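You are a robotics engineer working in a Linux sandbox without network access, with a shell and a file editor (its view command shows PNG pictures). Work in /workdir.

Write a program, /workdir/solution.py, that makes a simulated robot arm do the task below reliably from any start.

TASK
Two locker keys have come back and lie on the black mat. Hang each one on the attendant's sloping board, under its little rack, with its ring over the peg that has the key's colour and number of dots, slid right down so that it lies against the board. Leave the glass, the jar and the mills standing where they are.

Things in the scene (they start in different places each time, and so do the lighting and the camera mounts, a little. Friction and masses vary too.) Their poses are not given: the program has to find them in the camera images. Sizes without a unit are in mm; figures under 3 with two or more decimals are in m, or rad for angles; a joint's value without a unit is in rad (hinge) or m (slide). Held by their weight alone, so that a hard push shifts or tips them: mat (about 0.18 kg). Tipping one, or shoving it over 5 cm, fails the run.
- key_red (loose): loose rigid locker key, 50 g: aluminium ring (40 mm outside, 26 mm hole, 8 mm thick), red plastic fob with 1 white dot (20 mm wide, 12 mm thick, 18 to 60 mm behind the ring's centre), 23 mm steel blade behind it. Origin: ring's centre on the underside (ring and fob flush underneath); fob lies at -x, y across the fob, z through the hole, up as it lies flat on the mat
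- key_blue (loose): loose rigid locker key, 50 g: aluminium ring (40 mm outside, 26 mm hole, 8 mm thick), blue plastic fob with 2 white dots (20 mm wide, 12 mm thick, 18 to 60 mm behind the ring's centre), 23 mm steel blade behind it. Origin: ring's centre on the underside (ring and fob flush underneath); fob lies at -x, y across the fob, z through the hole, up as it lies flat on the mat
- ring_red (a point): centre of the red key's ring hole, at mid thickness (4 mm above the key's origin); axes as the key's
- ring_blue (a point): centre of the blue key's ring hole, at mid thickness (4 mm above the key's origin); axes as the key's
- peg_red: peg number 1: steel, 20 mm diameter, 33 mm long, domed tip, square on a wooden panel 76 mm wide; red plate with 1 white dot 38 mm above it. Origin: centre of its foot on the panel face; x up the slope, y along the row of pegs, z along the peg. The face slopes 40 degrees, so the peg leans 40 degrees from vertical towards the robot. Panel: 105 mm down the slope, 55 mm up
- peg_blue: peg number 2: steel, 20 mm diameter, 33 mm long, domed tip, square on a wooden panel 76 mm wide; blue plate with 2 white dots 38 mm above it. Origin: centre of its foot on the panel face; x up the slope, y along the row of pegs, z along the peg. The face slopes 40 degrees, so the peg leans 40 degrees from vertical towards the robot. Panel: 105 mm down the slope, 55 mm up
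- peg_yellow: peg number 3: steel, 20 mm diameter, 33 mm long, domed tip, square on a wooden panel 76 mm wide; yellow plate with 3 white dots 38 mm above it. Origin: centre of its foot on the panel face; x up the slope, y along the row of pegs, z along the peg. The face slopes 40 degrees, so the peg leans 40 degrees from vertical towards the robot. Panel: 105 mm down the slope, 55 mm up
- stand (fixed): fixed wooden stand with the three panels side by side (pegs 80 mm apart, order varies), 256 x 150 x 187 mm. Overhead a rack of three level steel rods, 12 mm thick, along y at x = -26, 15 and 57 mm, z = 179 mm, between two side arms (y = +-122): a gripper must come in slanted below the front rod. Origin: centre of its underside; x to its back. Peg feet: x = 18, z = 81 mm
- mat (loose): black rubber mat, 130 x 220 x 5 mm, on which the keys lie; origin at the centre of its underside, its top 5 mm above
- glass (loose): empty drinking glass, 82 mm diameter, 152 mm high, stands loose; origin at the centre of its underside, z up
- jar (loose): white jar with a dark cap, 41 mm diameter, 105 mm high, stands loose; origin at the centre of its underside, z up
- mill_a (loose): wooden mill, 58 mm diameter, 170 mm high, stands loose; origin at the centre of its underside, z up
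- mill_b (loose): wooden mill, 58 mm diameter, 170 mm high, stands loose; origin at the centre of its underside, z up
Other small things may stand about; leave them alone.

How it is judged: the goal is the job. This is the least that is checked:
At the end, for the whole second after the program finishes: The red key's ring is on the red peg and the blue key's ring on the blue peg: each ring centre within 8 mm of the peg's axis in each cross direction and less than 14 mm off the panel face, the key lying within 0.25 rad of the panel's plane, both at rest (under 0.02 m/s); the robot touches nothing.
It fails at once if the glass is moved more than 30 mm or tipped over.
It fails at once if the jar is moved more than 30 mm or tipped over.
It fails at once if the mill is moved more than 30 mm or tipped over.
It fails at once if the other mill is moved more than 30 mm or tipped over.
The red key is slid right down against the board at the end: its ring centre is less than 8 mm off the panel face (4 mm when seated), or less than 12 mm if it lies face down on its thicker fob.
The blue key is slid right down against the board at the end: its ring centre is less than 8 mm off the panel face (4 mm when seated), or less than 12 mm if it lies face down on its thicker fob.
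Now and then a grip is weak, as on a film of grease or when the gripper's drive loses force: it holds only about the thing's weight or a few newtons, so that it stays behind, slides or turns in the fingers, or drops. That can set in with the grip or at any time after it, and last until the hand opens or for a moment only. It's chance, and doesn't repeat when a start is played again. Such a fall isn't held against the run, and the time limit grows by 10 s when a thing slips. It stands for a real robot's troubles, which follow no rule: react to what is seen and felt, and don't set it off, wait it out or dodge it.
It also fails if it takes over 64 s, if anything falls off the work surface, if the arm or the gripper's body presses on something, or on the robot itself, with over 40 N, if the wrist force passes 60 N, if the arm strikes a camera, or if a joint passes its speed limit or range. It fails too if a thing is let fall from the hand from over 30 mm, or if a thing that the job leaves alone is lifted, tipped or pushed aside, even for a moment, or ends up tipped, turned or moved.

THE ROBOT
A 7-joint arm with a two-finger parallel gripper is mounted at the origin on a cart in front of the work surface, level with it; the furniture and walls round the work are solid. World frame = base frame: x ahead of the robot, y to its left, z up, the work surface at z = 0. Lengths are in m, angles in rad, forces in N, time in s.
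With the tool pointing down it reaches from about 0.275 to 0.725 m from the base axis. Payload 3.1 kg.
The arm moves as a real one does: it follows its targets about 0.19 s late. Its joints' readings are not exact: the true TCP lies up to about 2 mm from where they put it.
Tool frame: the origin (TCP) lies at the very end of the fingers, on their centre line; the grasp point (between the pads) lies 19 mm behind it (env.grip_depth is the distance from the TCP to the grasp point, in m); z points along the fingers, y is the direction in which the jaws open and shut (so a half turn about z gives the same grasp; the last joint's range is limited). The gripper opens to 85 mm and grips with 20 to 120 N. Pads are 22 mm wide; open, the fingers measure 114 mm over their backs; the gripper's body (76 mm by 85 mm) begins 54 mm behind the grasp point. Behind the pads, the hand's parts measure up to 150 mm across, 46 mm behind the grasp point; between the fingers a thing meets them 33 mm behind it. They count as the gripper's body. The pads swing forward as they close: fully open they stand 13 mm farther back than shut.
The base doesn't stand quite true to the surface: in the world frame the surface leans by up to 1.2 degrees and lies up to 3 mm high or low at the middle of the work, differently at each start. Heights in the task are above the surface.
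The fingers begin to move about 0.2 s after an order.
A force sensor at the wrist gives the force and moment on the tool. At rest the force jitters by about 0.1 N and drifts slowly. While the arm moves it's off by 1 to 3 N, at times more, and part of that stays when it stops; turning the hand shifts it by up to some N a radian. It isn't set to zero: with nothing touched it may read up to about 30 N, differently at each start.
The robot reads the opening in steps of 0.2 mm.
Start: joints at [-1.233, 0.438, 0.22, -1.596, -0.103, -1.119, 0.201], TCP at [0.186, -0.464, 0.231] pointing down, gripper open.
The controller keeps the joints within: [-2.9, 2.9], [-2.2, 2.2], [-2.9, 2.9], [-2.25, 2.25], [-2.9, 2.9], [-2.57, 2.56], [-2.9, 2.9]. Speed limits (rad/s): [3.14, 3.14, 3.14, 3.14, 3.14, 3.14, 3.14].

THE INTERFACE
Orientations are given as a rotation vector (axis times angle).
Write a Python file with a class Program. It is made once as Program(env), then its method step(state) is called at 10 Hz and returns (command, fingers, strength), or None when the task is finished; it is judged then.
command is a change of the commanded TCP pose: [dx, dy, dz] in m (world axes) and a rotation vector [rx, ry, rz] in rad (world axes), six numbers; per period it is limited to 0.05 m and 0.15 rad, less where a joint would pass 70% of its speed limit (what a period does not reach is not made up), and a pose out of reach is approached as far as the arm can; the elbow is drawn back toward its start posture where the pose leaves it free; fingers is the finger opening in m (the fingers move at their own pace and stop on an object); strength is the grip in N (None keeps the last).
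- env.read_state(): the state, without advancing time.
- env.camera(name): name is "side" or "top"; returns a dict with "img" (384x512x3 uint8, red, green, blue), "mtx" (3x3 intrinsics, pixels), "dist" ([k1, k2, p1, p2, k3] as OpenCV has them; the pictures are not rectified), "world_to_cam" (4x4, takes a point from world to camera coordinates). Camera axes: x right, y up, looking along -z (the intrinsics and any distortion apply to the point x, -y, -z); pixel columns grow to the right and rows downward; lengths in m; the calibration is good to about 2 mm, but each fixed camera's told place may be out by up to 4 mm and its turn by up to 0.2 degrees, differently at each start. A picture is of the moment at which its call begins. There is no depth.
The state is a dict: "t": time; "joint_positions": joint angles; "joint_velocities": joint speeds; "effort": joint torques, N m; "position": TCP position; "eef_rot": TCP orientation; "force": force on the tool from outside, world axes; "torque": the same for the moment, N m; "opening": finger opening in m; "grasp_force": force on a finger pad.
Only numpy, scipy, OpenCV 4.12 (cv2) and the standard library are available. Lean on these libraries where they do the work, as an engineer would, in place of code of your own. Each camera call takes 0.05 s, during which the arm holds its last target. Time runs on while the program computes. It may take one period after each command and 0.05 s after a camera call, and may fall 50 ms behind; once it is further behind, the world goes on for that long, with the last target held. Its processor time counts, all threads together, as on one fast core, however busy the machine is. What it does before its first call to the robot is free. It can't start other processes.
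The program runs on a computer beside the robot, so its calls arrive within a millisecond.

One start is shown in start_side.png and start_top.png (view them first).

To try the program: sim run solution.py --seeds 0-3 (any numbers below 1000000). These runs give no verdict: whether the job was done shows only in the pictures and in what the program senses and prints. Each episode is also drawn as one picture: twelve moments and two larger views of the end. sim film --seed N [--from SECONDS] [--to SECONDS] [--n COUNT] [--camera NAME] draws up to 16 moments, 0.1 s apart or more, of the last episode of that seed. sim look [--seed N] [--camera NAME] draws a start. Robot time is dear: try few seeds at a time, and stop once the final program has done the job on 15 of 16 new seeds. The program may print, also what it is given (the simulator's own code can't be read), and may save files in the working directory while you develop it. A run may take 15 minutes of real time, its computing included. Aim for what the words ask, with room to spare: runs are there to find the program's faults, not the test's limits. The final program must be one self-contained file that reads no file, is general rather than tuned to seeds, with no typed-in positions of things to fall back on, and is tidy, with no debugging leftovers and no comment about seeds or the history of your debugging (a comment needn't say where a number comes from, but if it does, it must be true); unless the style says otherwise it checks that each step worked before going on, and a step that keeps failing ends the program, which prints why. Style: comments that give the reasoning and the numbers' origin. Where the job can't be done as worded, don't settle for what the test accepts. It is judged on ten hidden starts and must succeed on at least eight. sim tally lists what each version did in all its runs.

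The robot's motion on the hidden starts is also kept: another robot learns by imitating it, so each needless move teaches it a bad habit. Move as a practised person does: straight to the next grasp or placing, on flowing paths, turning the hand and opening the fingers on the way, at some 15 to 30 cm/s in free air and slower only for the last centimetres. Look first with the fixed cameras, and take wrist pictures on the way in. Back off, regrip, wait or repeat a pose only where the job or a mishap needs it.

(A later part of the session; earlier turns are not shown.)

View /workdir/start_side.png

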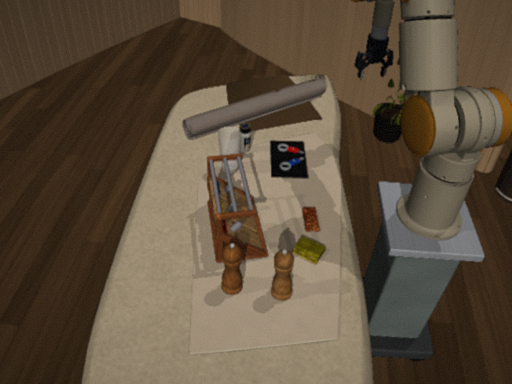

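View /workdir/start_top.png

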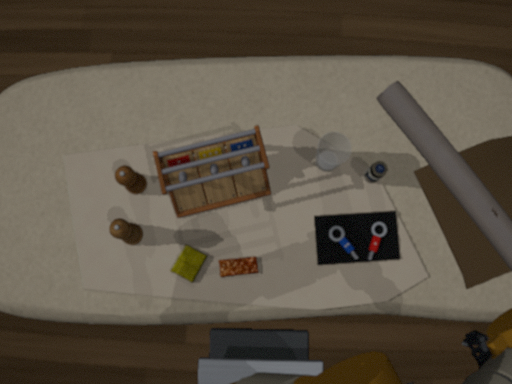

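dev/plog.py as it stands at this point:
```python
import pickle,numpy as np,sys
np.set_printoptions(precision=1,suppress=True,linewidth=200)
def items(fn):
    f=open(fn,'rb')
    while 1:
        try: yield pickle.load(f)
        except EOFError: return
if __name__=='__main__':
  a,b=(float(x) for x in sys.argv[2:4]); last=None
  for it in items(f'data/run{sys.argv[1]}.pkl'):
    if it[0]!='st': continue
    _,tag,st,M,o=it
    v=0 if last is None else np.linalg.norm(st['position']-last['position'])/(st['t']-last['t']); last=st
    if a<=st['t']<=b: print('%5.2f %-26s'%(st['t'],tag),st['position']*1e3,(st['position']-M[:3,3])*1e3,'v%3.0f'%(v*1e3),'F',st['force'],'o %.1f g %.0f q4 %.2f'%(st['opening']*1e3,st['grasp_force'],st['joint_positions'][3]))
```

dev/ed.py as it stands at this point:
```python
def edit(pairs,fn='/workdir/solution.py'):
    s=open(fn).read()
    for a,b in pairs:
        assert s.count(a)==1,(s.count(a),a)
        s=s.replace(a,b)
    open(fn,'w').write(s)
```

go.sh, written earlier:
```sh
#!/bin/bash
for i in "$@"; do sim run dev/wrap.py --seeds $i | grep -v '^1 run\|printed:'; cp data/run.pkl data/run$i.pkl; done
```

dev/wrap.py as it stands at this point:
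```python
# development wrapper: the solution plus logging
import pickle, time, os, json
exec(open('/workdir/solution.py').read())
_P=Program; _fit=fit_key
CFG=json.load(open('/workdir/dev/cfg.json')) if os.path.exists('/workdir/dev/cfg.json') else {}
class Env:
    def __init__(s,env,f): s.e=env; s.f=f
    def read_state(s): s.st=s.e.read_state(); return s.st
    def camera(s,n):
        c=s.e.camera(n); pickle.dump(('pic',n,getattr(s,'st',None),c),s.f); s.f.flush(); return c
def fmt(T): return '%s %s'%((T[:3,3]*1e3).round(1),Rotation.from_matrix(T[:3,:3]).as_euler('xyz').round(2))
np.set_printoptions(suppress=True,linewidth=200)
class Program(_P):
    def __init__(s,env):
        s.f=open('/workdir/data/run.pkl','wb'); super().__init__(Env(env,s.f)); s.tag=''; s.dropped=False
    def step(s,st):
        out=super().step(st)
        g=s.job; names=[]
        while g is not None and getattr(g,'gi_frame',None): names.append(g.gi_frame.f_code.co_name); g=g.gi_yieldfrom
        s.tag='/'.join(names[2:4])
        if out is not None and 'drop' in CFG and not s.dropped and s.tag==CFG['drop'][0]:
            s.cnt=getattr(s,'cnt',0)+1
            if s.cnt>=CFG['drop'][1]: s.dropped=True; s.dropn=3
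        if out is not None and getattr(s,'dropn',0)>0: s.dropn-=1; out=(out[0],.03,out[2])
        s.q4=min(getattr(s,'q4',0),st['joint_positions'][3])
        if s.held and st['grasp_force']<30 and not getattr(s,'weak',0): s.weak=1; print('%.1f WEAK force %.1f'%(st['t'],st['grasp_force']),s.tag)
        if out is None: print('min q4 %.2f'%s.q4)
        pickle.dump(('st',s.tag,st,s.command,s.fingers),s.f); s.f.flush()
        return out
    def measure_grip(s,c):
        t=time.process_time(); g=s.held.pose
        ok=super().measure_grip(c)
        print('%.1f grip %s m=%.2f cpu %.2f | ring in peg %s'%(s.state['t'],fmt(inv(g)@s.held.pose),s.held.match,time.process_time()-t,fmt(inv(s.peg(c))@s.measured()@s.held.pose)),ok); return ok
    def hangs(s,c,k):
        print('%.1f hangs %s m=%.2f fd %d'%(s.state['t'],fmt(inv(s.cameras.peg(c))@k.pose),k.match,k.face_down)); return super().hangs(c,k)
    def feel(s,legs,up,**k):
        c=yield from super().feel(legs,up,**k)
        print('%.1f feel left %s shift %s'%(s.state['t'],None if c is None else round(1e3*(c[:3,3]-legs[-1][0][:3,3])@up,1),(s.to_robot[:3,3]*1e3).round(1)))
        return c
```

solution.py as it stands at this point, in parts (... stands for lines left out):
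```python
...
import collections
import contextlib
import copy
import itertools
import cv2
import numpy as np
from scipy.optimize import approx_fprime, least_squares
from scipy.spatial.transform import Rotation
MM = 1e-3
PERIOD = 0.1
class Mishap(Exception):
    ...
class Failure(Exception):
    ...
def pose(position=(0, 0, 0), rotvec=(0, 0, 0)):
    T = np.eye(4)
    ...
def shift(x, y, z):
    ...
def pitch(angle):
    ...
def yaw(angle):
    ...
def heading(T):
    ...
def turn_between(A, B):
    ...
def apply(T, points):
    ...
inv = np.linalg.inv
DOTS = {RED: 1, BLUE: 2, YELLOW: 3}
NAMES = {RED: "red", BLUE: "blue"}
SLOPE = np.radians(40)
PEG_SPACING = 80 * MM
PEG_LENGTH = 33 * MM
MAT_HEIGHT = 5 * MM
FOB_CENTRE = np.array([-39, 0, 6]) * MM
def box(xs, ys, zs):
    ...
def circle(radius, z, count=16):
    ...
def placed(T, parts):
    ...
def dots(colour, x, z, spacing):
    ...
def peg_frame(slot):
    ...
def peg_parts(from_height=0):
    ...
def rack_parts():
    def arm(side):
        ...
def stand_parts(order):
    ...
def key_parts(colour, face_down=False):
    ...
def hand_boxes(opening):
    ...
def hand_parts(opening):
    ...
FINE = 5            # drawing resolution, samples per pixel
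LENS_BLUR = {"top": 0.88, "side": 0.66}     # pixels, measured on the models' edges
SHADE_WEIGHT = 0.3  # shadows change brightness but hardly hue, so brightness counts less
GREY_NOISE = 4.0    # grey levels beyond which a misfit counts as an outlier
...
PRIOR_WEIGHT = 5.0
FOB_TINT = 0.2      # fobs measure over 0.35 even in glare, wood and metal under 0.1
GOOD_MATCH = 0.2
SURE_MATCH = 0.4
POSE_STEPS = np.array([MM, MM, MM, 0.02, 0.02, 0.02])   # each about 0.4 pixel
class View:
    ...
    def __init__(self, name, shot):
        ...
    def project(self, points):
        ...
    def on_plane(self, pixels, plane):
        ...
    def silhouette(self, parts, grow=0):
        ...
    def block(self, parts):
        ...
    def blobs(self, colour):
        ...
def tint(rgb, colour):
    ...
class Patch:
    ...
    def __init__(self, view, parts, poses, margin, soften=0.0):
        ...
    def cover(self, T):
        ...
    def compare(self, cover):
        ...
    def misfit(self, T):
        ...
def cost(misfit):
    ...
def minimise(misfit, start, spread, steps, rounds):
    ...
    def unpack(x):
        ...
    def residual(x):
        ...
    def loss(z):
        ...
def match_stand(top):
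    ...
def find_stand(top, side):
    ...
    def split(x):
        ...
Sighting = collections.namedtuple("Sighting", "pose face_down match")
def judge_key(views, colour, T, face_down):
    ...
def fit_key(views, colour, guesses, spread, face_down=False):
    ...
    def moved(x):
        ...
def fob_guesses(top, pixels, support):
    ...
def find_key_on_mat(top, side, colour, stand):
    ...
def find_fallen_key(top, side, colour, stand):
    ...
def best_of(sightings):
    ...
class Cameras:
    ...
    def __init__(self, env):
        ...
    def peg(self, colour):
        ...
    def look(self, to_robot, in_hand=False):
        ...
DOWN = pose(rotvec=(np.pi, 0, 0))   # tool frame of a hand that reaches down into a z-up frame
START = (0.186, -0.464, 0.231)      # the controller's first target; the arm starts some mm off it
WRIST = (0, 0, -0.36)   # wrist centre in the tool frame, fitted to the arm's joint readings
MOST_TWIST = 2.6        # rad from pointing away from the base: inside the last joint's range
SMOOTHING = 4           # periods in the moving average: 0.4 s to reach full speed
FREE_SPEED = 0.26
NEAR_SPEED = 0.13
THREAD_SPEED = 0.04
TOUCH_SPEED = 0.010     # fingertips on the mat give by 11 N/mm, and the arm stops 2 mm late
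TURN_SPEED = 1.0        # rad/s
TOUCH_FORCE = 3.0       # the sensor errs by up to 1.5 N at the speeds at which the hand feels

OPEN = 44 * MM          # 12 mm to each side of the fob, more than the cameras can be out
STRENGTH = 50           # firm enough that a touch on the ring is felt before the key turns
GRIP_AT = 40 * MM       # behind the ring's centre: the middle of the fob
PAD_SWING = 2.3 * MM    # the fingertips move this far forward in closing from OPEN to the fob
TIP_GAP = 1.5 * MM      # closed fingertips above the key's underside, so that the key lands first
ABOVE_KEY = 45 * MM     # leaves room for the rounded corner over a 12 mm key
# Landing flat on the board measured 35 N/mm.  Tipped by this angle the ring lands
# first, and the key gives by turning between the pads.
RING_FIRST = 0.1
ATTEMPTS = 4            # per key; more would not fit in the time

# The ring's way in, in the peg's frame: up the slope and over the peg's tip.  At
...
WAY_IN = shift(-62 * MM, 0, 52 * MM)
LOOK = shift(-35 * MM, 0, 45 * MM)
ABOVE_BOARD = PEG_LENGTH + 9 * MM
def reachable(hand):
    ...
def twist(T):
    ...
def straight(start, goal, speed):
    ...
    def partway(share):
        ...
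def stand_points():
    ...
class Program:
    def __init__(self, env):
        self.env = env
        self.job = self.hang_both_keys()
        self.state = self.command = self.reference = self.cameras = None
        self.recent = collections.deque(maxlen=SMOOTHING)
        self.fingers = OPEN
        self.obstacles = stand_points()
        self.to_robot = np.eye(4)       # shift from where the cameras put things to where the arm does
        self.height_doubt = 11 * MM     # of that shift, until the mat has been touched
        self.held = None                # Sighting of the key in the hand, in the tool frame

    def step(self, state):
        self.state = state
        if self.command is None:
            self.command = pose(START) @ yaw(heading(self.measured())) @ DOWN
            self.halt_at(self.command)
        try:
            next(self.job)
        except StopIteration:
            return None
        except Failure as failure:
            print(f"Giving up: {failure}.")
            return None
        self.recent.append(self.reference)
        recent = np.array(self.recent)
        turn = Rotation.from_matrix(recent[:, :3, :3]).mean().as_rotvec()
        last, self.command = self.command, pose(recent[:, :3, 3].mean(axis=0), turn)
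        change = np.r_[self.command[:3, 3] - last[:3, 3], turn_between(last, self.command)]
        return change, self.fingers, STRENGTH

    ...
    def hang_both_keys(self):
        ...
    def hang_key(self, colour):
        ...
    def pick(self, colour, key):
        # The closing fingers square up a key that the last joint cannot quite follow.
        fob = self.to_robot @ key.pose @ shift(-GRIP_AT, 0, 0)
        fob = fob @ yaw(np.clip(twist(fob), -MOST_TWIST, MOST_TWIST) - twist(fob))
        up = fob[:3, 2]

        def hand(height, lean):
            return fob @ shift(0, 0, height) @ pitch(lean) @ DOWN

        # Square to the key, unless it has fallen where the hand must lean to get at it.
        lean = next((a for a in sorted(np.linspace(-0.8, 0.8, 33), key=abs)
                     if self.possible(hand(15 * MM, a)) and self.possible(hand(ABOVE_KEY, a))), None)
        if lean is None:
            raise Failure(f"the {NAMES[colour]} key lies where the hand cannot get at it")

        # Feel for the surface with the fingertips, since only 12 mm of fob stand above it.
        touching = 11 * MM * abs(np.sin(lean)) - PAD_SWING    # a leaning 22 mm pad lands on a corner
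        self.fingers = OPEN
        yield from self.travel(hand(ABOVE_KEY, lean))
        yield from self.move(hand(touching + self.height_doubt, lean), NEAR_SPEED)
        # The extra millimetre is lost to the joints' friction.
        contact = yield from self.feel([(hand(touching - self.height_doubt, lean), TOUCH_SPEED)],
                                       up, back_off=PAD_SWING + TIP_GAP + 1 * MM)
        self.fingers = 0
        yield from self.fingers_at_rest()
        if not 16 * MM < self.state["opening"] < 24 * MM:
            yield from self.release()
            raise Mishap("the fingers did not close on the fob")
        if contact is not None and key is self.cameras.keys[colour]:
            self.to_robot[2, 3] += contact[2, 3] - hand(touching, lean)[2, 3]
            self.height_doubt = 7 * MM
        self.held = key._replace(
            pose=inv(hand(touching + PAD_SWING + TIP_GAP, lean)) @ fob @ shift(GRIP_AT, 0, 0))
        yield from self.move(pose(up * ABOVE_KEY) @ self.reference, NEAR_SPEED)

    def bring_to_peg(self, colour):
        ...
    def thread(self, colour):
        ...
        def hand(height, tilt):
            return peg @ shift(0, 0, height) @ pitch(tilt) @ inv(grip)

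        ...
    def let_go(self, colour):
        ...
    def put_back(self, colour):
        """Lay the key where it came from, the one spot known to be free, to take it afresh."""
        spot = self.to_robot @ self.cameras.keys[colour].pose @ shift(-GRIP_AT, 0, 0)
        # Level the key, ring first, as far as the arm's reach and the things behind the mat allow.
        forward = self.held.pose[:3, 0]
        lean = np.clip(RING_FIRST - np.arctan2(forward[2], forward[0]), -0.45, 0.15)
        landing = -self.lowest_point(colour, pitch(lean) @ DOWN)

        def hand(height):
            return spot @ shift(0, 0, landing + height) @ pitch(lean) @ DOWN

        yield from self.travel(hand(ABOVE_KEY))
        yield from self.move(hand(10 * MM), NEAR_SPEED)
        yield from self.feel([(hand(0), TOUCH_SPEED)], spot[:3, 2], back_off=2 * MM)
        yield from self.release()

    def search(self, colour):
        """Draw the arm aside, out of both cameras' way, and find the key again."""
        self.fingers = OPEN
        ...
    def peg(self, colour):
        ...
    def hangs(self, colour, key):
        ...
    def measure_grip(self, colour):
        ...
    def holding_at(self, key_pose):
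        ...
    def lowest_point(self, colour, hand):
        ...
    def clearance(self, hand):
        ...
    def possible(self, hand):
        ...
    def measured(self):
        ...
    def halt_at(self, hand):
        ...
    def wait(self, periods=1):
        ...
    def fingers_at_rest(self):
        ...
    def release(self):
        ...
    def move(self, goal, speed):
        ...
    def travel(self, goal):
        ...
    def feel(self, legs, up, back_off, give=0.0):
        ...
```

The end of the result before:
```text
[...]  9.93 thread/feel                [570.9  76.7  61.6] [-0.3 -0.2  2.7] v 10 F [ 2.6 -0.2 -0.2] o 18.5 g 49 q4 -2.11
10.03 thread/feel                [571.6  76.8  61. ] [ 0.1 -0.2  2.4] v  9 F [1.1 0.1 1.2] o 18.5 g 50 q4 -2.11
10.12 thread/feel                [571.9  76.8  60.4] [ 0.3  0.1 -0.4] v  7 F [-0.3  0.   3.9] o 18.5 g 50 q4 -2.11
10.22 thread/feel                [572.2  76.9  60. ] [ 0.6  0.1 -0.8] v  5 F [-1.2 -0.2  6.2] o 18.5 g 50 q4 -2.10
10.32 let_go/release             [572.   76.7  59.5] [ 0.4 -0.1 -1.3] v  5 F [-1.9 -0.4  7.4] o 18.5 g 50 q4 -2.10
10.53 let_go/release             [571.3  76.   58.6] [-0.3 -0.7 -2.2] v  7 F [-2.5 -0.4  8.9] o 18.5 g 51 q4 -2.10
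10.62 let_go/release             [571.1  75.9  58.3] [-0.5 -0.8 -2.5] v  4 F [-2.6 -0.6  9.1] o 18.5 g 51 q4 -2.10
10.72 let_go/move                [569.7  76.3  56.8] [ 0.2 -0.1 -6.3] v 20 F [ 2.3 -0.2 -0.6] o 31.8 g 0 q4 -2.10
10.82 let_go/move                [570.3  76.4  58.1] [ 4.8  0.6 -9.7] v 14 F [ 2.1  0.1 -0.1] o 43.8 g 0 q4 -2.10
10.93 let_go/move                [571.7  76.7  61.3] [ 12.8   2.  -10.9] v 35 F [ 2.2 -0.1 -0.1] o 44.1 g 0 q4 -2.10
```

```bash
cd /workdir; echo '{"drop":["bring_to_peg/travel",9]}' > dev/cfg.json; dev/go.sh 4;  echo '{"drop":["bring_to_peg/wait",2]}' > dev/cfg.json; dev/go.sh 5; rm dev/cfg.json
```

```text
seed 4: ran (29.33 s, 0.63 s of it while the program computed)
  peaks (forces smoothed over 0.04 s; joint_speed as a share of its limit): {'wrist_N': 25.59, 'joint_speed': 0.44}
    4.3 feel left 11.6 shift [0.  0.  0.4]
    6.3 WEAK force 0.0 bring_to_peg/travel
    red key, attempt 1: it slipped out of the fingers
    8.8 hangs [-146.5 -164.4   19.1] [-0.04  0.7  -0.05] m=0.70 fd 0
    11.2 feel left 8.1 shift [0. 0. 1.]
    13.5 grip [-0.4 -1.7  2.3] [ 0.  0. -0.] m=0.69 cpu 0.03 | ring in peg [-37.    1.7  49.4] [ 0.01  0.1  -0.  ] True
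    16.0 feel left 4.5 shift [0.1 1.7 1. ]
    16.0 grip [ 0.8 -0.4  1. ] [ 0.  0. -0.] m=0.74 cpu 0.03 | ring in peg [ 1.1 -0.3  3.6] [-0.   0.1 -0. ] True
    17.2 hangs [-2.3  0.7  1.6] [-0.    0.    0.03] m=0.77 fd 0
    20.9 feel left 7.4 shift [0.1 1.7 1. ]
    23.8 grip [1.4 0.  2.8] [0. 0. 0.] m=0.69 cpu 0.04 | ring in peg [-33.8  -1.1  49.1] [ 0.   0.1 -0. ] True
    26.3 feel left 4.1 shift [0.1 1.7 1.4]
    26.3 grip [ 0.6 -0.1  0.8] [0. 0. 0.] m=0.74 cpu 0.03 | ring in peg [ 0.9 -0.1  3.1] [0.  0.1 0. ] True
    27.5 hangs [-1.8  1.   1.4] [-0.    0.    0.01] m=0.84 fd 0
    min q4 -2.09
seed 4 drawn, picture: /workdir/pics/film_34_4.png
seed 5: ran (31.91 s, 0.81 s of it while the program computed)
  peaks (forces smoothed over 0.04 s; joint_speed as a share of its limit): {'wrist_N': 43.56, 'joint_speed': 0.37}
    4.6 feel left 8.7 shift [ 0.   0.  -0.4]
    7.7 grip [-3.5 -8.9  5.1] [ 0.  0. -0.] m=0.75 cpu 0.23 | ring in peg [-40.3  -7.8  52.1] [ 0.   0.1 -0. ] True
    7.7 WEAK force 0.0 thread/move
    blue key, attempt 1: it slipped out of the fingers
    10.7 hangs [-157.5  -45.8   28.9] [-0.42  0.58 -0.7 ] m=0.55 fd 0
    13.5 feel left 9.6 shift [-0.2  8.9 -2.6]
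    16.0 grip [2.4 6.3 3.5] [-0.  0. -0.] m=0.75 cpu 0.04 | ring in peg [-36.1   6.8  49.5] [0.  0.1 0. ] True
    18.4 feel left 4.8 shift [-0.1  2.6 -2.7]
    18.4 grip [-1.3 -0.   0.3] [-0.  0. -0.] m=0.76 cpu 0.03 | ring in peg [-1.  -0.3  3.7] [-0.   0.1 -0. ] True
    19.5 hangs [-3.9  0.7  1.1] [0.   0.   0.04] m=0.77 fd 0
    23.1 feel left 8.9 shift [-0.1  2.6 -2.7]
    26.4 grip [-0.6 -0.4  1.5] [ 0.  0. -0.] m=0.72 cpu 0.04 | ring in peg [-37.2  -1.1  48.3] [-0.    0.1  -0.01] True
    28.9 feel left 4.5 shift [-0.1  3.  -0.8]
    28.9 grip [ 1.1 -0.2 -0.6] [ 0.  0. -0.] m=0.73 cpu 0.03 | ring in peg [ 1.5 -0.3  1.9] [-0.   0.1 -0. ] True
    30.1 hangs [-2.7  0.5  0.4] [-0.  0. -0.] m=0.78 fd 0
    min q4 -2.09
seed 5 drawn, picture: /workdir/pics/film_35_5.png
```

```bash
cd /workdir; python3 dev/plog.py 5 12.5 14.5; python3 dev/plog.py 4 10.5 11.8;  python3 dev/plog.py 4 15 16.5; sim film --seed 5 --from 7 --to 16 --n 16 --camera top
```

View /workdir/pics/film_35_5.png

```text
12.51 pick/feel                  [478.  178.6  28.7] [-2.4 -5.4 22.3] v111 F [ 1.3 -7.2 -1.2] o 44.1 g 0 q4 -1.62
12.61 pick/feel                  [478.8 181.5  19.5] [-1.6 -2.6 16.4] v 97 F [ 0.8 -7.2 -1.6] o 44.1 g 0 q4 -1.62
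12.71 pick/feel                  [480.1 185.   12.6] [-0.3  0.9 10.5] v 78 F [ 0.8 -7.2 -1.8] o 44.1 g 0 q4 -1.62
12.81 pick/feel                  [481.7 186.9   8. ] [1.3 2.8 6.9] v 52 F [ 1.6 -6.8 -1.2] o 44.1 g 0 q4 -1.62
12.91 pick/feel                  [481.4 185.7   4.9] [1.  1.6 4.8] v 33 F [ 1.3 -7.4 -1.8] o 44.1 g 0 q4 -1.62
13.01 pick/feel                  [481.1 184.9   3.1] [0.7 0.7 4. ] v 20 F [ 1.  -7.5 -1.2] o 44.1 g 0 q4 -1.63
13.11 pick/feel                  [481.2 184.6   1.9] [0.8 0.4 3.7] v 13 F [ 1.1 -7.3 -1.6] o 44.1 g 0 q4 -1.63
13.21 pick/feel                  [481.1 184.4   0.6] [0.7 0.2 3.5] v 13 F [ 1.3 -7.3 -1.6] o 44.1 g 0 q4 -1.63
13.31 pick/feel                  [481.1 184.3   0.3] [ 0.   0.1 -4.8] v  4 F [-3.4 -6.2 19.9] o 44.1 g 11 q4 -1.64
13.41 pick/feel                  [481.1 184.3   0.2] [ 0.   0.1 -4.9] v  1 F [-7.3 -4.5 38.5] o 44.1 g 20 q4 -1.64
13.51 pick/fingers_at_rest       [481.1 184.3   0.3] [ 0.1  0.1 -4.8] v  1 F [-6.1 -6.  25.3] o 44.1 g 13 q4 -1.64
13.61 pick/fingers_at_rest       [481.3 184.4   0.5] [ 0.2  0.2 -4.5] v  3 F [ 1.7 -7.1 -1.6] o 44.1 g 0 q4 -1.64
13.71 pick/fingers_at_rest       [480.8 184.    1.4] [-0.3 -0.2 -3.6] v 11 F [ 1.  -7.3 -1.8] o 44.1 g 0 q4 -1.65
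13.81 pick/fingers_at_rest       [481. 184.   3.] [-0.1 -0.2 -2.1] v 16 F [ 1.2 -7.9 -1.4] o 30.8 g 0 q4 -1.65
13.91 pick/fingers_at_rest       [481.4 184.1   4.2] [ 0.3 -0.1 -0.9] v 13 F [ 1.2 -7.6 -1.1] o 18.5 g 51 q4 -1.65
14.01 pick/move                  [481.3 184.2   4.7] [ 0.2  0.  -3.2] v  5 F [ 1.2 -7.3 -1.4] o 18.5 g 50 q4 -1.65
14.11 pick/move                  [481.2 184.2   5. ] [ 0.1  0.1 -8.5] v  3 F [ 1.  -7.3 -1.8] o 18.5 g 50 q4 -1.66
14.21 pick/move                  [481.1 184.1   6.4] [  0.    0.2 -15.6] v 14 F [ 1.3 -7.2 -2. ] o 18.5 g 50 q4 -1.66
14.31 pick/move                  [481.  184.   10.1] [ -0.1   0.3 -23.1] v 38 F [ 1.5 -7.1 -2.4] o 18.5 g 50 q4 -1.66
14.41 bring_to_peg/travel        [481.1 183.9  16.7] [ -1.5  -0.4 -25.2] v 65 F [ 1.6 -7.4 -2. ] o 18.5 g 50 q4 -1.66
10.53 pick/feel                  [495.9  29.3   8.8] [2.4 1.  4.8] v 28 F [-7.  -0.8 -2.1] o 44.1 g 0 q4 -1.72
10.63 pick/feel                  [494.9  29.8   7. ] [1.4 1.5 4. ] v 21 F [-7.2 -1.  -2.2] o 44.1 g 0 q4 -1.72
10.73 pick/feel                  [494.5  30.4   5.7] [1.  2.1 3.7] v 15 F [-6.9 -1.1 -2.1] o 44.1 g 0 q4 -1.72
10.83 pick/feel                  [494.3  30.6   4.5] [0.8 2.3 3.5] v 13 F [-6.7 -0.7 -2.1] o 44.1 g 0 q4 -1.72
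10.93 pick/feel                  [494.   29.6   3.3] [0.6 1.4 3.3] v 16 F [-6.7 -0.4 -2. ] o 44.1 g 0 q4 -1.72
11.03 pick/feel                  [494.   29.1   2.5] [-0.1 -0.  -4.8] v  9 F [-9.8  1.8  8.2] o 44.1 g 5 q4 -1.73
11.13 pick/feel                  [494.   29.1   2.4] [-0.1 -0.  -4.9] v  1 F [-11.8   3.2  19.9] o 44.1 g 11 q4 -1.73
11.23 pick/fingers_at_rest       [494.1  29.2   2.4] [-0.   0.  -4.9] v  1 F [-12.8   0.8  20.7] o 44.1 g 11 q4 -1.73
11.33 pick/fingers_at_rest       [494.1  29.4   2.8] [-0.   0.2 -4.6] v  4 F [-6.9 -0.9 -2.2] o 44.1 g 0 q4 -1.73
11.43 pick/fingers_at_rest       [493.6  29.7   3.7] [-0.5  0.5 -3.6] v 11 F [-7.  -0.5 -2.2] o 44.1 g 0 q4 -1.73
11.53 pick/fingers_at_rest       [493.9  29.4   5.4] [-0.1  0.2 -2. ] v 17 F [-6.9 -0.6 -2.4] o 30.8 g 0 q4 -1.73
11.63 pick/fingers_at_rest       [494.5  29.3   6.6] [ 0.4  0.1 -0.7] v 14 F [-6.1 -0.7 -2.7] o 18.4 g 50 q4 -1.73
11.73 pick/move                  [494.3  29.3   6.9] [ 0.1  0.1 -3.2] v  4 F [-6.7 -0.6 -2.7] o 18.4 g 50 q4 -1.73
15.03 thread/feel                [623.  184.   74.3] [-7.  -0.3  7.4] v 40 F [-7.1 -1.  -2.6] o 18.4 g 50 q4 -1.68
15.13 thread/feel                [625.9 184.3  71.6] [-5.5  0.1  6.6] v 40 F [-6.6 -0.5 -2.7] o 18.4 g 50 q4 -1.67
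15.23 thread/feel                [628.3 184.3  69. ] [-4.2  0.1  5.3] v 35 F [-6.8 -0.9 -2.5] o 18.4 g 50 q4 -1.67
15.33 thread/feel                [630.1 184.1  66.7] [-3.   0.   3.8] v 29 F [-6.6 -1.1 -2.7] o 18.4 g 50 q4 -1.66
15.43 thread/feel                [631.6 184.1  65.1] [-2.2 -0.   3. ] v 22 F [-7.1 -0.8 -2.2] o 18.4 g 50 q4 -1.66
15.53 thread/feel                [632.6 184.1  64. ] [-1.8  0.1  2.6] v 15 F [-7.  -1.  -2.7] o 18.4 g 50 q4 -1.65
15.63 thread/feel                [633.4 184.2  63.2] [-1.6  0.2  2.6] v 11 F [-7.1 -0.9 -2.2] o 18.4 g 50 q4 -1.65
15.73 thread/feel                [634.1 184.2  62.4] [-1.6  0.2  2.5] v 11 F [-7.  -0.9 -2.4] o 18.4 g 50 q4 -1.65
15.83 thread/feel                [634.7 184.1  61.6] [ 0.3 -0.  -0.4] v 10 F [-10.1  -0.4  -0.2] o 18.4 g 51 q4 -1.65
15.93 thread/feel                [635.1 184.1  60.8] [ 0.7 -0.1 -1.1] v  9 F [-12.5  -0.    1.8] o 18.4 g 51 q4 -1.65
16.03 let_go/release             [635.1 184.1  60.9] [ 0.8 -0.  -1. ] v  1 F [-12.5  -0.5   1.8] o 18.4 g 51 q4 -1.65
16.23 let_go/release             [635.1 184.1  60.8] [ 0.8 -0.1 -1.1] v  0 F [-12.3  -0.    2.1] o 18.4 g 51 q4 -1.65
16.33 let_go/release             [635.1 184.1  60.8] [ 0.8 -0.1 -1.1] v  0 F [-11.8  -0.1   2. ] o 18.4 g 51 q4 -1.65
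16.43 let_go/move                [635.  183.8  60.6] [ 2.7 -0.5 -3.7] v  4 F [-7.5 -1.1 -1.8] o 31.7 g 0 q4 -1.65
picture: /workdir/pics/part_0_5.png
```

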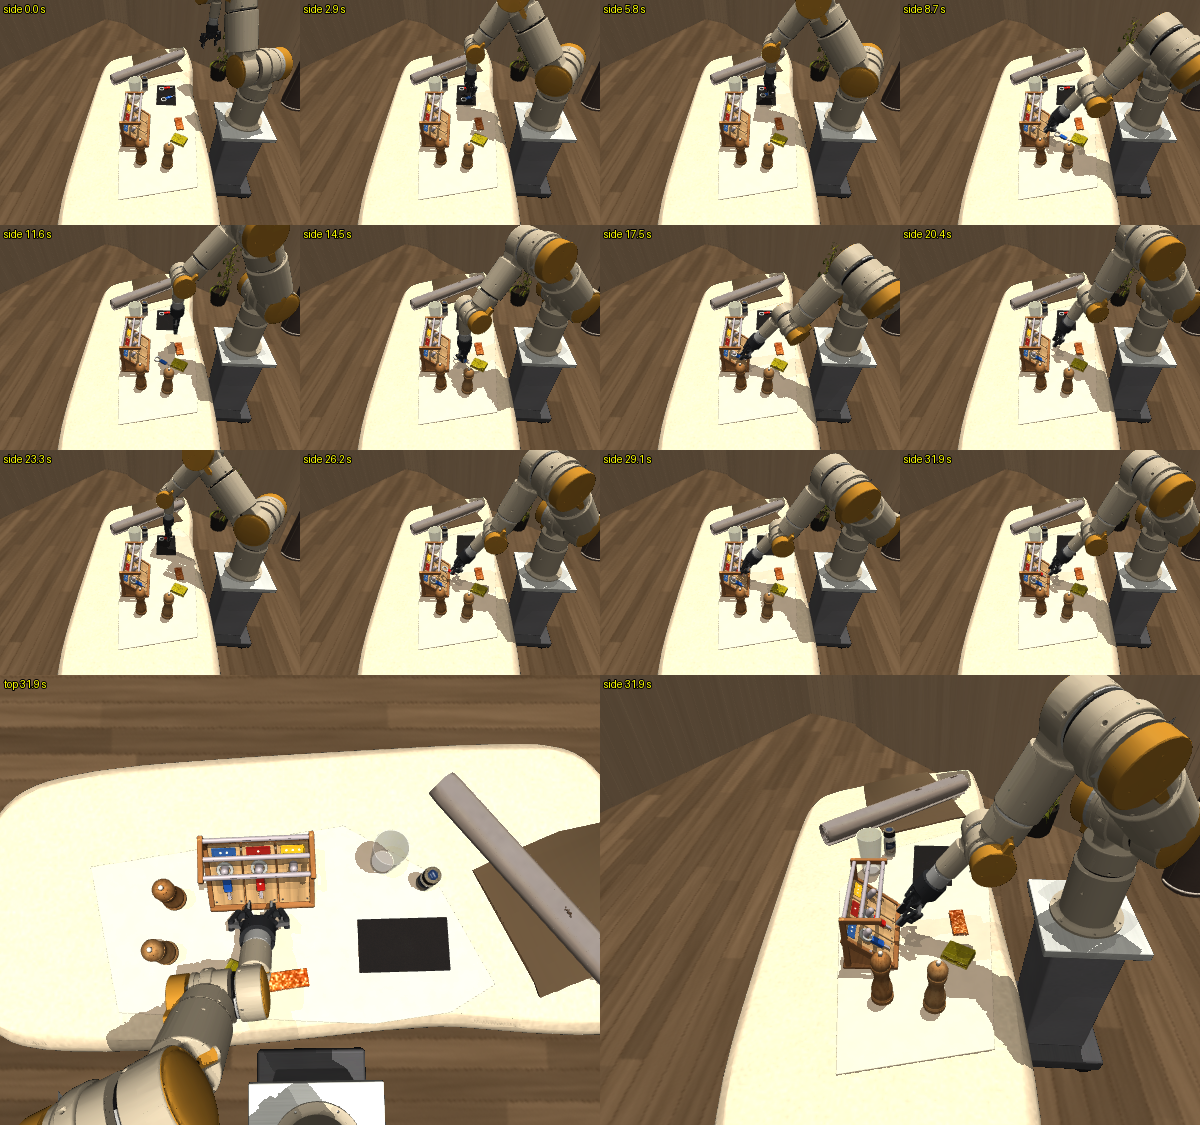

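```bash
cd /workdir; python3 - <<'EOF'
import sys; sys.path.insert(0,'dev')
from ed import edit
edit([
('''        # The extra millimetre is lost to the joints' friction.
        contact = yield from self.feel([(hand(touching - self.height_doubt, lean), TOUCH_SPEED)],
                                       up, back_off=PAD_SWING + TIP_GAP + 1 * MM)
''','''        # A fallen key may lie on bare table, which is nearly twice as hard as the mat.
        undisturbed = key is self.cameras.keys[colour]
        speed = TOUCH_SPEED if undisturbed else TOUCH_SPEED / 2
        contact = yield from self.feel([(hand(touching - self.height_doubt, lean), speed)], up,
                                       back_off=PAD_SWING + TIP_GAP + STICKING)
'''),
("if contact is not None and key is self.cameras.keys[colour]:","if contact is not None and undisturbed:"),
("ABOVE_KEY = 45","STICKING = 1 * MM       # of a small move, lost at first to the joints' friction\nABOVE_KEY = 45"),
("        self.fingers = 0\n","        self.fingers, self.strength = 0, FIRM\n"),
("return change, self.fingers, STRENGTH","return change, self.fingers, self.strength"),
("        self.fingers = OPEN\n        self.obstacles","        self.fingers, self.strength = OPEN, FIRM\n        self.obstacles"),
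("STRENGTH = 50           # firm enough that a touch on the ring is felt before the key turns","FIRM = 50               # N: a touch on the ring is felt before the key turns\nLIGHT = 20              # N: the least the gripper gives"),
('''        yield from self.travel(hand(ABOVE_KEY))
''','''        yield from self.travel(hand(ABOVE_KEY))
        self.strength = LIGHT   # a key that hangs lower than thought then gives way
'''),
])
edit([("if s.held and st['grasp_force']<30 and not getattr(s,'weak',0): s.weak=1; print(","if s.held and st['grasp_force']<15 and getattr(s,'weak',0)<6: s.weak=getattr(s,'weak',0)+1; print(")],'dev/wrap.py')
EOF
dev/go.sh 6 9 11 14 15 17 2 8 | grep -v drawn
```

```text
seed 6: ran (22.35 s, 0.55 s of it while the program computed)
  peaks (forces smoothed over 0.04 s; joint_speed as a share of its limit): {'wrist_N': 28.98, 'joint_speed': 0.31}
    4.0 feel left 14.0 shift [0.  0.  0.1]
    6.8 grip [-0.1 -1.8  0.1] [ 0.  0. -0.] m=0.74 cpu 0.04 | ring in peg [-37.2  -1.8  46.6] [ 0.    0.11 -0.  ] True
    9.4 feel left 2.5 shift [-0.1  1.8  3.1]
    9.4 grip [ 1.4 -0.1 -0.7] [ 0.  0. -0.] m=0.85 cpu 0.04 | ring in peg [ 1.4 -0.1 -0.1] [-0.   0.1 -0. ] True
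    10.7 hangs [-2.8 -1.3  0.2] [ 0.    0.   -0.03] m=0.85 fd 0
    13.8 feel left 7.1 shift [-0.1  1.8  3.1]
    16.6 grip [-1.5 -0.5  0. ] [0. 0. 0.] m=0.77 cpu 0.04 | ring in peg [-35.5   1.4  48. ] [0.   0.11 0.  ] True
    19.4 feel left 1.6 shift [-0.2  2.4  3.2]
    19.4 grip [1.5 0.  1.8] [0. 0. 0.] m=0.81 cpu 0.04 | ring in peg [ 1.9 -0.2  1.7] [-0.   0.1  0. ] True
    20.6 hangs [-2.6 -0.9  0.5] [ 0.    0.   -0.01] m=0.86 fd 0
    min q4 -2.16
seed 9: ran (23.37 s, 0.57 s of it while the program computed)
  peaks (forces smoothed over 0.04 s; joint_speed as a share of its limit): {'wrist_N': 19.42, 'joint_speed': 0.31}
    4.3 feel left 12.3 shift [0.  0.  9.6]
    7.7 grip [ 1.1 -0.3  0.7] [ 0.  0. -0.] m=0.77 cpu 0.04 | ring in peg [-34.6  -0.8  47.5] [ 0.   0.1 -0. ] True
    10.3 feel left 2.4 shift [-0.1  0.2 10.8]
    10.3 grip [ 0.8 -0.1  2.3] [ 0.  0. -0.] m=0.80 cpu 0.04 | ring in peg [ 1.1 -0.2  3. ] [-0.   0.1 -0. ] True
    11.5 hangs [-2.3 -0.9  0.6] [ 0.    0.   -0.03] m=0.78 fd 0
    14.9 feel left 4.6 shift [-0.1  0.2 10.8]
    17.6 grip [-1.1 -0.1 -2.4] [ 0.  0. -0.] m=0.80 cpu 0.03 | ring in peg [-36.8  -1.1  44.1] [-0.   0.1  0. ] True
    20.4 feel left 1.7 shift [-0.1  0.4  8.5]
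    20.4 grip [ 0.3 -0.   1.9] [ 0.  0. -0.] m=0.83 cpu 0.04 | ring in peg [ 0.6 -0.3  2. ] [-0.   0.1 -0. ] True
    21.6 hangs [-2.3 -0.8  0.3] [ 0.    0.   -0.02] m=0.86 fd 0
    min q4 -2.13
seed 11: ran (23.69 s, 0.79 s of it while the program computed)
  peaks (forces smoothed over 0.04 s; joint_speed as a share of its limit): {'wrist_N': 23.64, 'joint_speed': 0.44}
    4.6 feel left 8.3 shift [0.  0.  1.9]
    6.9 WEAK force 3.8 bring_to_peg/travel
    8.0 grip [ -3.6  -2.6 -10.6] [-0.   0.3 -0. ] m=0.83 cpu 0.24 | ring in peg [-42.7  -0.8  36.6] [ 0.   0.4 -0. ] True
    11.1 feel left None shift [ 0.2  2.6 -0.9]
    11.1 grip [ 1.2 -0.3  0.1] [ 0.  0. -0.] m=0.84 cpu 0.03 | ring in peg [ 1.6 -0.5 -0.7] [-0.   0.1 -0. ] True
    12.3 hangs [-2.  -0.4 -0.3] [-0.  0.  0.] m=0.86 fd 0
    15.6 feel left 6.7 shift [ 0.2  2.6 -0.9]
    18.0 grip [-1.  -0.5  0.9] [-0.  0.  0.] m=0.67 cpu 0.03 | ring in peg [-38.8  -0.1  48.3] [ 0.    0.19 -0.  ] True
    20.7 feel left 3.1 shift [ 0.3  3.1 -1.2]
    20.7 grip [ 0.5 -0.3 -0.4] [-0.  0.  0.] m=0.79 cpu 0.03 | ring in peg [ 0.9 -0.5  0.9] [-0.   0.1 -0. ] True
    21.9 hangs [-1.7  1.3 -0.2] [0.   0.   0.05] m=0.83 fd 0
    min q4 -2.19
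seed 14: ran (22.09 s, 0.59 s of it while the program computed)
  peaks (forces smoothed over 0.04 s; joint_speed as a share of its limit): {'wrist_N': 21.11, 'joint_speed': 0.29}
    4.2 feel left 12.0 shift [ 0.   0.  -3.3]
    7.1 grip [2.8 2.1 1.4] [ 0.  0. -0.] m=0.74 cpu 0.03 | ring in peg [-33.8   4.9  47.5] [0.   0.11 0.  ] True
    9.7 feel left 2.5 shift [ 0.6 -2.  -2.3]
    9.7 grip [0.7 0.1 1.8] [ 0.  0. -0.] m=0.76 cpu 0.03 | ring in peg [ 0.9 -0.2  2.3] [-0.   0.1 -0. ] True
    10.9 hangs [-2.   0.8  2.3] [0.   0.   0.03] m=0.82 fd 0
    13.8 feel left 5.7 shift [ 0.6 -2.  -2.3]
    16.5 grip [ 0.2  1.5 -1.4] [0. 0. 0.] m=0.71 cpu 0.04 | ring in peg [-35.9   1.1  45.1] [-0.   0.1  0. ] True
    19.1 feel left 3.5 shift [ 1.1 -3.5 -3.6]
    19.1 grip [ 0.4 -0.1  1.4] [0. 0. 0.] m=0.75 cpu 0.03 | ring in peg [ 0.6 -0.3  3.1] [-0.   0.1 -0. ] True
    20.3 hangs [-2.6  0.7  1.1] [0. 0. 0.] m=0.87 fd 0
    min q4 -2.19
seed 15: ran (24.14 s, 0.54 s of it while the program computed)
  peaks (forces smoothed over 0.04 s; joint_speed as a share of its limit): {'wrist_N': 27.74, 'joint_speed': 0.37}
    4.6 feel left 8.9 shift [0.  0.  1.1]
    7.7 grip [-1.7 -0.2  1.6] [-0.  0.  0.] m=0.78 cpu 0.03 | ring in peg [-40.2   3.5  49.2] [0.01 0.1  0.  ] True
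    10.3 feel left 4.0 shift [ 0.   0.2 -1. ]
    10.3 grip [ 1.3 -0.6  1.7] [-0.  0.  0.] m=0.73 cpu 0.03 | ring in peg [ 2.3 -0.4  3.8] [-0.   0.1 -0. ] True
    11.5 hangs [-2.8  0.8  0.9] [ 0.    0.   -0.01] m=0.83 fd 0
    15.2 feel left 8.6 shift [ 0.   0.2 -1. ]
    18.4 grip [-1.8 -0.6  3.3] [-0.  0. -0.] m=0.73 cpu 0.03 | ring in peg [-38.1  -1.   50.1] [ 0.   0.1 -0. ] True
    21.1 feel left 3.1 shift [0.1 0.7 0.6]
    21.1 grip [ 0.2 -0.1  0.3] [-0.  0. -0.] m=0.74 cpu 0.03 | ring in peg [0.7 0.  1.7] [-0.   0.1 -0. ] True
    22.3 hangs [-2.7  0.4  0.4] [0.   0.   0.01] m=0.80 fd 0
    min q4 -2.10
seed 17: ran (23.38 s, 0.58 s of it while the program computed)
  peaks (forces smoothed over 0.04 s; joint_speed as a share of its limit): {'wrist_N': 18.05, 'joint_speed': 0.35}
    4.4 feel left 10.7 shift [ 0.   0.  -9.1]
    7.4 grip [ 0.3 -1.8  0.2] [ 0.  0. -0.] m=0.76 cpu 0.04 | ring in peg [-36.4   1.3  46.9] [0.  0.1 0. ] True
    10.1 feel left 2.4 shift [-0.1  1.8 -9.4]
    10.1 grip [-0.2  0.1  2.1] [ 0.  0. -0.] m=0.82 cpu 0.03 | ring in peg [0.1 0.1 2.9] [-0.   0.1 -0. ] True
    11.2 hangs [-2.1  0.7  1. ] [0.   0.   0.02] m=0.84 fd 0
    14.7 feel left 9.1 shift [-0.1  1.8 -9.4]
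    17.6 grip [-4.3  0.6  2.3] [0. 0. 0.] m=0.65 cpu 0.04 | ring in peg [-40.2   2.2  49.7] [0.   0.11 0.  ] True
    20.4 feel left 1.6 shift [-0.1  1.3 -7.3]
    20.4 grip [ 1.2 -0.1  2.5] [0. 0. 0.] m=0.80 cpu 0.04 | ring in peg [ 2.  -0.2  2.4] [-0.   0.1 -0. ] True
    21.6 hangs [-2.9  1.6  0.6] [0.   0.   0.03] m=0.83 fd 0
    min q4 -2.13
seed 2: ran (22.36 s, 0.56 s of it while the program computed)
  peaks (forces smoothed over 0.04 s; joint_speed as a share of its limit): {'wrist_N': 25.48, 'joint_speed': 0.41}
    4.2 feel left 14.2 shift [0.  0.  6.9]
    6.8 grip [-0.6 -0.3 -0.4] [-0.  0.  0.] m=0.64 cpu 0.04 | ring in peg [-37.3   2.8  46.2] [0.01 0.1  0.  ] True
    9.5 feel left 2.5 shift [ 0.   0.3 10.1]
    9.5 grip [ 2.4 -0.1 -1.5] [-0.  0.  0.] m=0.75 cpu 0.03 | ring in peg [ 2.3 -0.3 -0.9] [-0.   0.1 -0. ] True
    10.7 hangs [-2.5  0.2 -0.2] [0.   0.   0.02] m=0.72 fd 0
    13.9 feel left 8.0 shift [ 0.   0.3 10.1]
    16.6 grip [-0.1 -0.4  0.8] [-0.  0.  0.] m=0.66 cpu 0.03 | ring in peg [-38.5  -1.8  48.1] [-0.    0.17 -0.  ] True
    19.4 feel left 2.3 shift [ 0.   0.7 11.1]
    19.4 grip [ 2.3 -0.3 -0. ] [-0.  0.  0.] m=0.73 cpu 0.04 | ring in peg [ 2.7 -0.6  0.4] [-0.   0.1 -0. ] True
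    20.6 hangs [-3.1 -0.5 -0.2] [0.   0.   0.01] m=0.80 fd 0
    min q4 -2.16
seed 8: ran (23.1 s, 0.5 s of it while the program computed)
  peaks (forces smoothed over 0.04 s; joint_speed as a share of its limit): {'wrist_N': 23.16, 'joint_speed': 0.25}
    4.7 feel left 7.6 shift [ 0.   0.  -6.4]
    7.4 grip [-1.6 -1.9  1.2] [0. 0. 0.] m=0.72 cpu 0.03 | ring in peg [-37.9  -0.6  48.8] [0.   0.15 0.  ] True
    9.9 feel left 5.0 shift [-0.5  1.8 -9.8]
    9.9 grip [-0.4  0.1 -0.7] [0. 0. 0.] m=0.69 cpu 0.03 | ring in peg [-0.4 -0.1  2.5] [-0.   0.1 -0. ] True
    11.0 hangs [-2.6 -1.   0.9] [ 0.    0.   -0.02] m=0.80 fd 0
    14.6 feel left 6.4 shift [-0.5  1.8 -9.8]
    17.5 grip [-3.1 -0.9 -0.2] [0. 0. 0.] m=0.68 cpu 0.04 | ring in peg [-37.4   1.3  47.2] [0.   0.13 0.  ] True
    20.2 feel left 2.5 shift [ -0.7   2.7 -10.4]
    20.2 grip [ 0.2 -0.   2.5] [0. 0. 0.] m=0.71 cpu 0.04 | ring in peg [ 0.6 -0.3  3.2] [-0.   0.1  0. ] True
    21.3 hangs [-1.3  0.7  1.8] [0.   0.   0.01] m=0.82 fd 0
    min q4 -2.19
```

```bash
cd /workdir; python3 - <<'EOF'
import sys; sys.path.insert(0,'dev')
from ed import edit
edit([("s.dropn=3","s.dropn=CFG.get('n',3)"),("out=(out[0],.03,out[2])","out=(out[0],CFG.get('w',.03) if s.held else out[1],out[2])")],'dev/wrap.py')
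edit([('''            return peg @ shift(0, 0, height) @ pitch(tilt) @ inv(grip)
''','''            # Tilted about the middle of the hole, 4 mm above the key's underside.
            return peg @ shift(0, 0, height + 4 * MM) @ pitch(tilt) @ shift(0, 0, -4 * MM) @ inv(grip)
''')])
EOF
echo '{"drop":["bring_to_peg/travel",4],"w":0.01995,"n":8}' > dev/cfg.json; dev/go.sh 7; python3 dev/plog.py 7 5.3 7; rm dev/cfg.json
```

```text
seed 7: ran (21.72 s, 0.52 s of it while the program computed)
  peaks (forces smoothed over 0.04 s; joint_speed as a share of its limit): {'wrist_N': 23.05, 'joint_speed': 0.35}
    4.1 feel left 11.6 shift [ 0.   0.  -3.1]
    5.6 WEAK force 5.0 bring_to_peg/travel
    5.7 WEAK force 5.0 bring_to_peg/travel
    5.8 WEAK force 5.0 bring_to_peg/travel
    5.9 WEAK force 5.0 bring_to_peg/travel
    6.0 WEAK force 5.0 bring_to_peg/travel
    6.1 WEAK force 5.0 bring_to_peg/travel
    7.2 grip [-2.7 -1.6 -1.8] [ 0.  0. -0.] m=0.78 cpu 0.05 | ring in peg [-39.4  -1.4  45.1] [ 0.   0.1 -0. ] True
    9.7 feel left 4.4 shift [-0.   1.6 -2.5]
    9.7 grip [ 0.9  0.1 -0.8] [ 0.  0. -0.] m=0.72 cpu 0.04 | ring in peg [0.6 0.1 1.8] [-0.   0.1 -0. ] True
    10.9 hangs [-1.7  1.   0.8] [0.   0.   0.01] m=0.83 fd 0
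    13.9 feel left 7.3 shift [-0.   1.6 -2.5]
    16.4 grip [-2.9  0.2  0.7] [0. 0. 0.] m=0.68 cpu 0.04 | ring in peg [-39.7  -0.5  47.5] [ 0.    0.11 -0.  ] True
    18.8 feel left 5.9 shift [-0.   1.4 -2.1]
    18.8 grip [-0.3 -0.1 -0.3] [0. 0. 0.] m=0.59 cpu 0.04 | ring in peg [-0.6 -0.1  3.9] [-0.   0.1 -0. ] True
    19.9 hangs [-2.7  0.5  0.7] [0.   0.   0.04] m=0.76 fd 0
    min q4 -2.13
seed 7 drawn, picture: /workdir/pics/film_44_7.png
 5.32 bring_to_peg/travel        [ 459.9 -239.    43.6] [ -8.  -53.8  -7.4] v124 F [ 0.1 -6.8  0.3] o 18.5 g 49 q4 -1.77
 5.42 bring_to_peg/travel        [ 462.9 -222.3   47.7] [ -9.8 -62.4  -3.9] v175 F [ 1.5 -5.9  0.3] o 18.5 g 49 q4 -1.81
 5.52 bring_to_peg/travel        [ 466.8 -202.6   50.6] [-10.7 -67.9  -1.6] v204 F [ 1.2 -5.5  1.4] o 18.5 g 49 q4 -1.85
 5.62 bring_to_peg/travel        [ 471.4 -178.5   52. ] [-11.  -69.2  -0.9] v245 F [ 1.2 -5.9 -0.1] o 20.0 g 5 q4 -1.90
 5.72 bring_to_peg/travel        [ 476.1 -153.5   52.8] [-11.1 -69.4  -0.7] v255 F [ 1.1 -6.2 -0.9] o 20.0 g 5 q4 -1.95
 5.82 bring_to_peg/travel        [ 480.9 -128.2   53.5] [-11.1 -69.4  -0.6] v257 F [ 0.1 -6.3  0.5] o 20.0 g 5 q4 -2.00
 5.92 bring_to_peg/travel        [ 485.7 -102.8   54.2] [-11.1 -69.3  -0.7] v259 F [ 0.6 -5.7 -0.4] o 20.0 g 5 q4 -2.04
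 6.02 bring_to_peg/travel        [490.7 -77.2  55.4] [-10.9 -69.   -0.1] v261 F [ 0.8 -5.9 -0.2] o 20.0 g 5 q4 -2.07
 6.12 bring_to_peg/travel        [497.5 -51.7  58.8] [ -9.  -68.7   2.8] v267 F [ 1.7 -6.4  0.2] o 20.0 g 5 q4 -2.09
 6.22 bring_to_peg/travel        [502.2 -25.8  59.6] [ -9.1 -68.1   2.9] v263 F [ 0.8 -5.4 -0. ] o 20.0 g 5 q4 -2.11
 6.32 bring_to_peg/travel        [506.6   0.1  59.9] [ -9.5 -67.6   2.5] v262 F [ 1.1 -6.   0.6] o 20.0 g 5 q4 -2.12
 6.42 bring_to_peg/travel        [511.1  25.9  60.2] [ -9.8 -67.    2.2] v262 F [ 1.6 -5.8  0.5] o 18.4 g 52 q4 -2.12
 6.52 bring_to_peg/move          [512.6  50.7  59.4] [-14.  -61.2  -0.1] v248 F [ 0.1 -5.6 -0. ] o 18.4 g 52 q4 -2.12
 6.62 bring_to_peg/move          [516.2  75.5  59.4] [-17.  -49.   -2.5] v251 F [ 2.  -5.8  1.2] o 18.4 g 52 q4 -2.11
 6.72 bring_to_peg/move          [521.   98.6  60.1] [-19.6 -32.2  -5.1] v236 F [ 0.2 -5.6 -0.4] o 18.4 g 52 q4 -2.09
 6.82 bring_to_peg/wait          [526.2 116.3  61.5] [-20.7 -14.5  -6.7] v185 F [ 1.2 -5.3  0.1] o 18.4 g 52 q4 -2.07
 6.92 bring_to_peg/wait          [533.  128.1  64.3] [-18.1  -2.7  -6. ] v138 F [ 0.6 -5.5 -0.4] o 18.4 g 52 q4 -2.04
```

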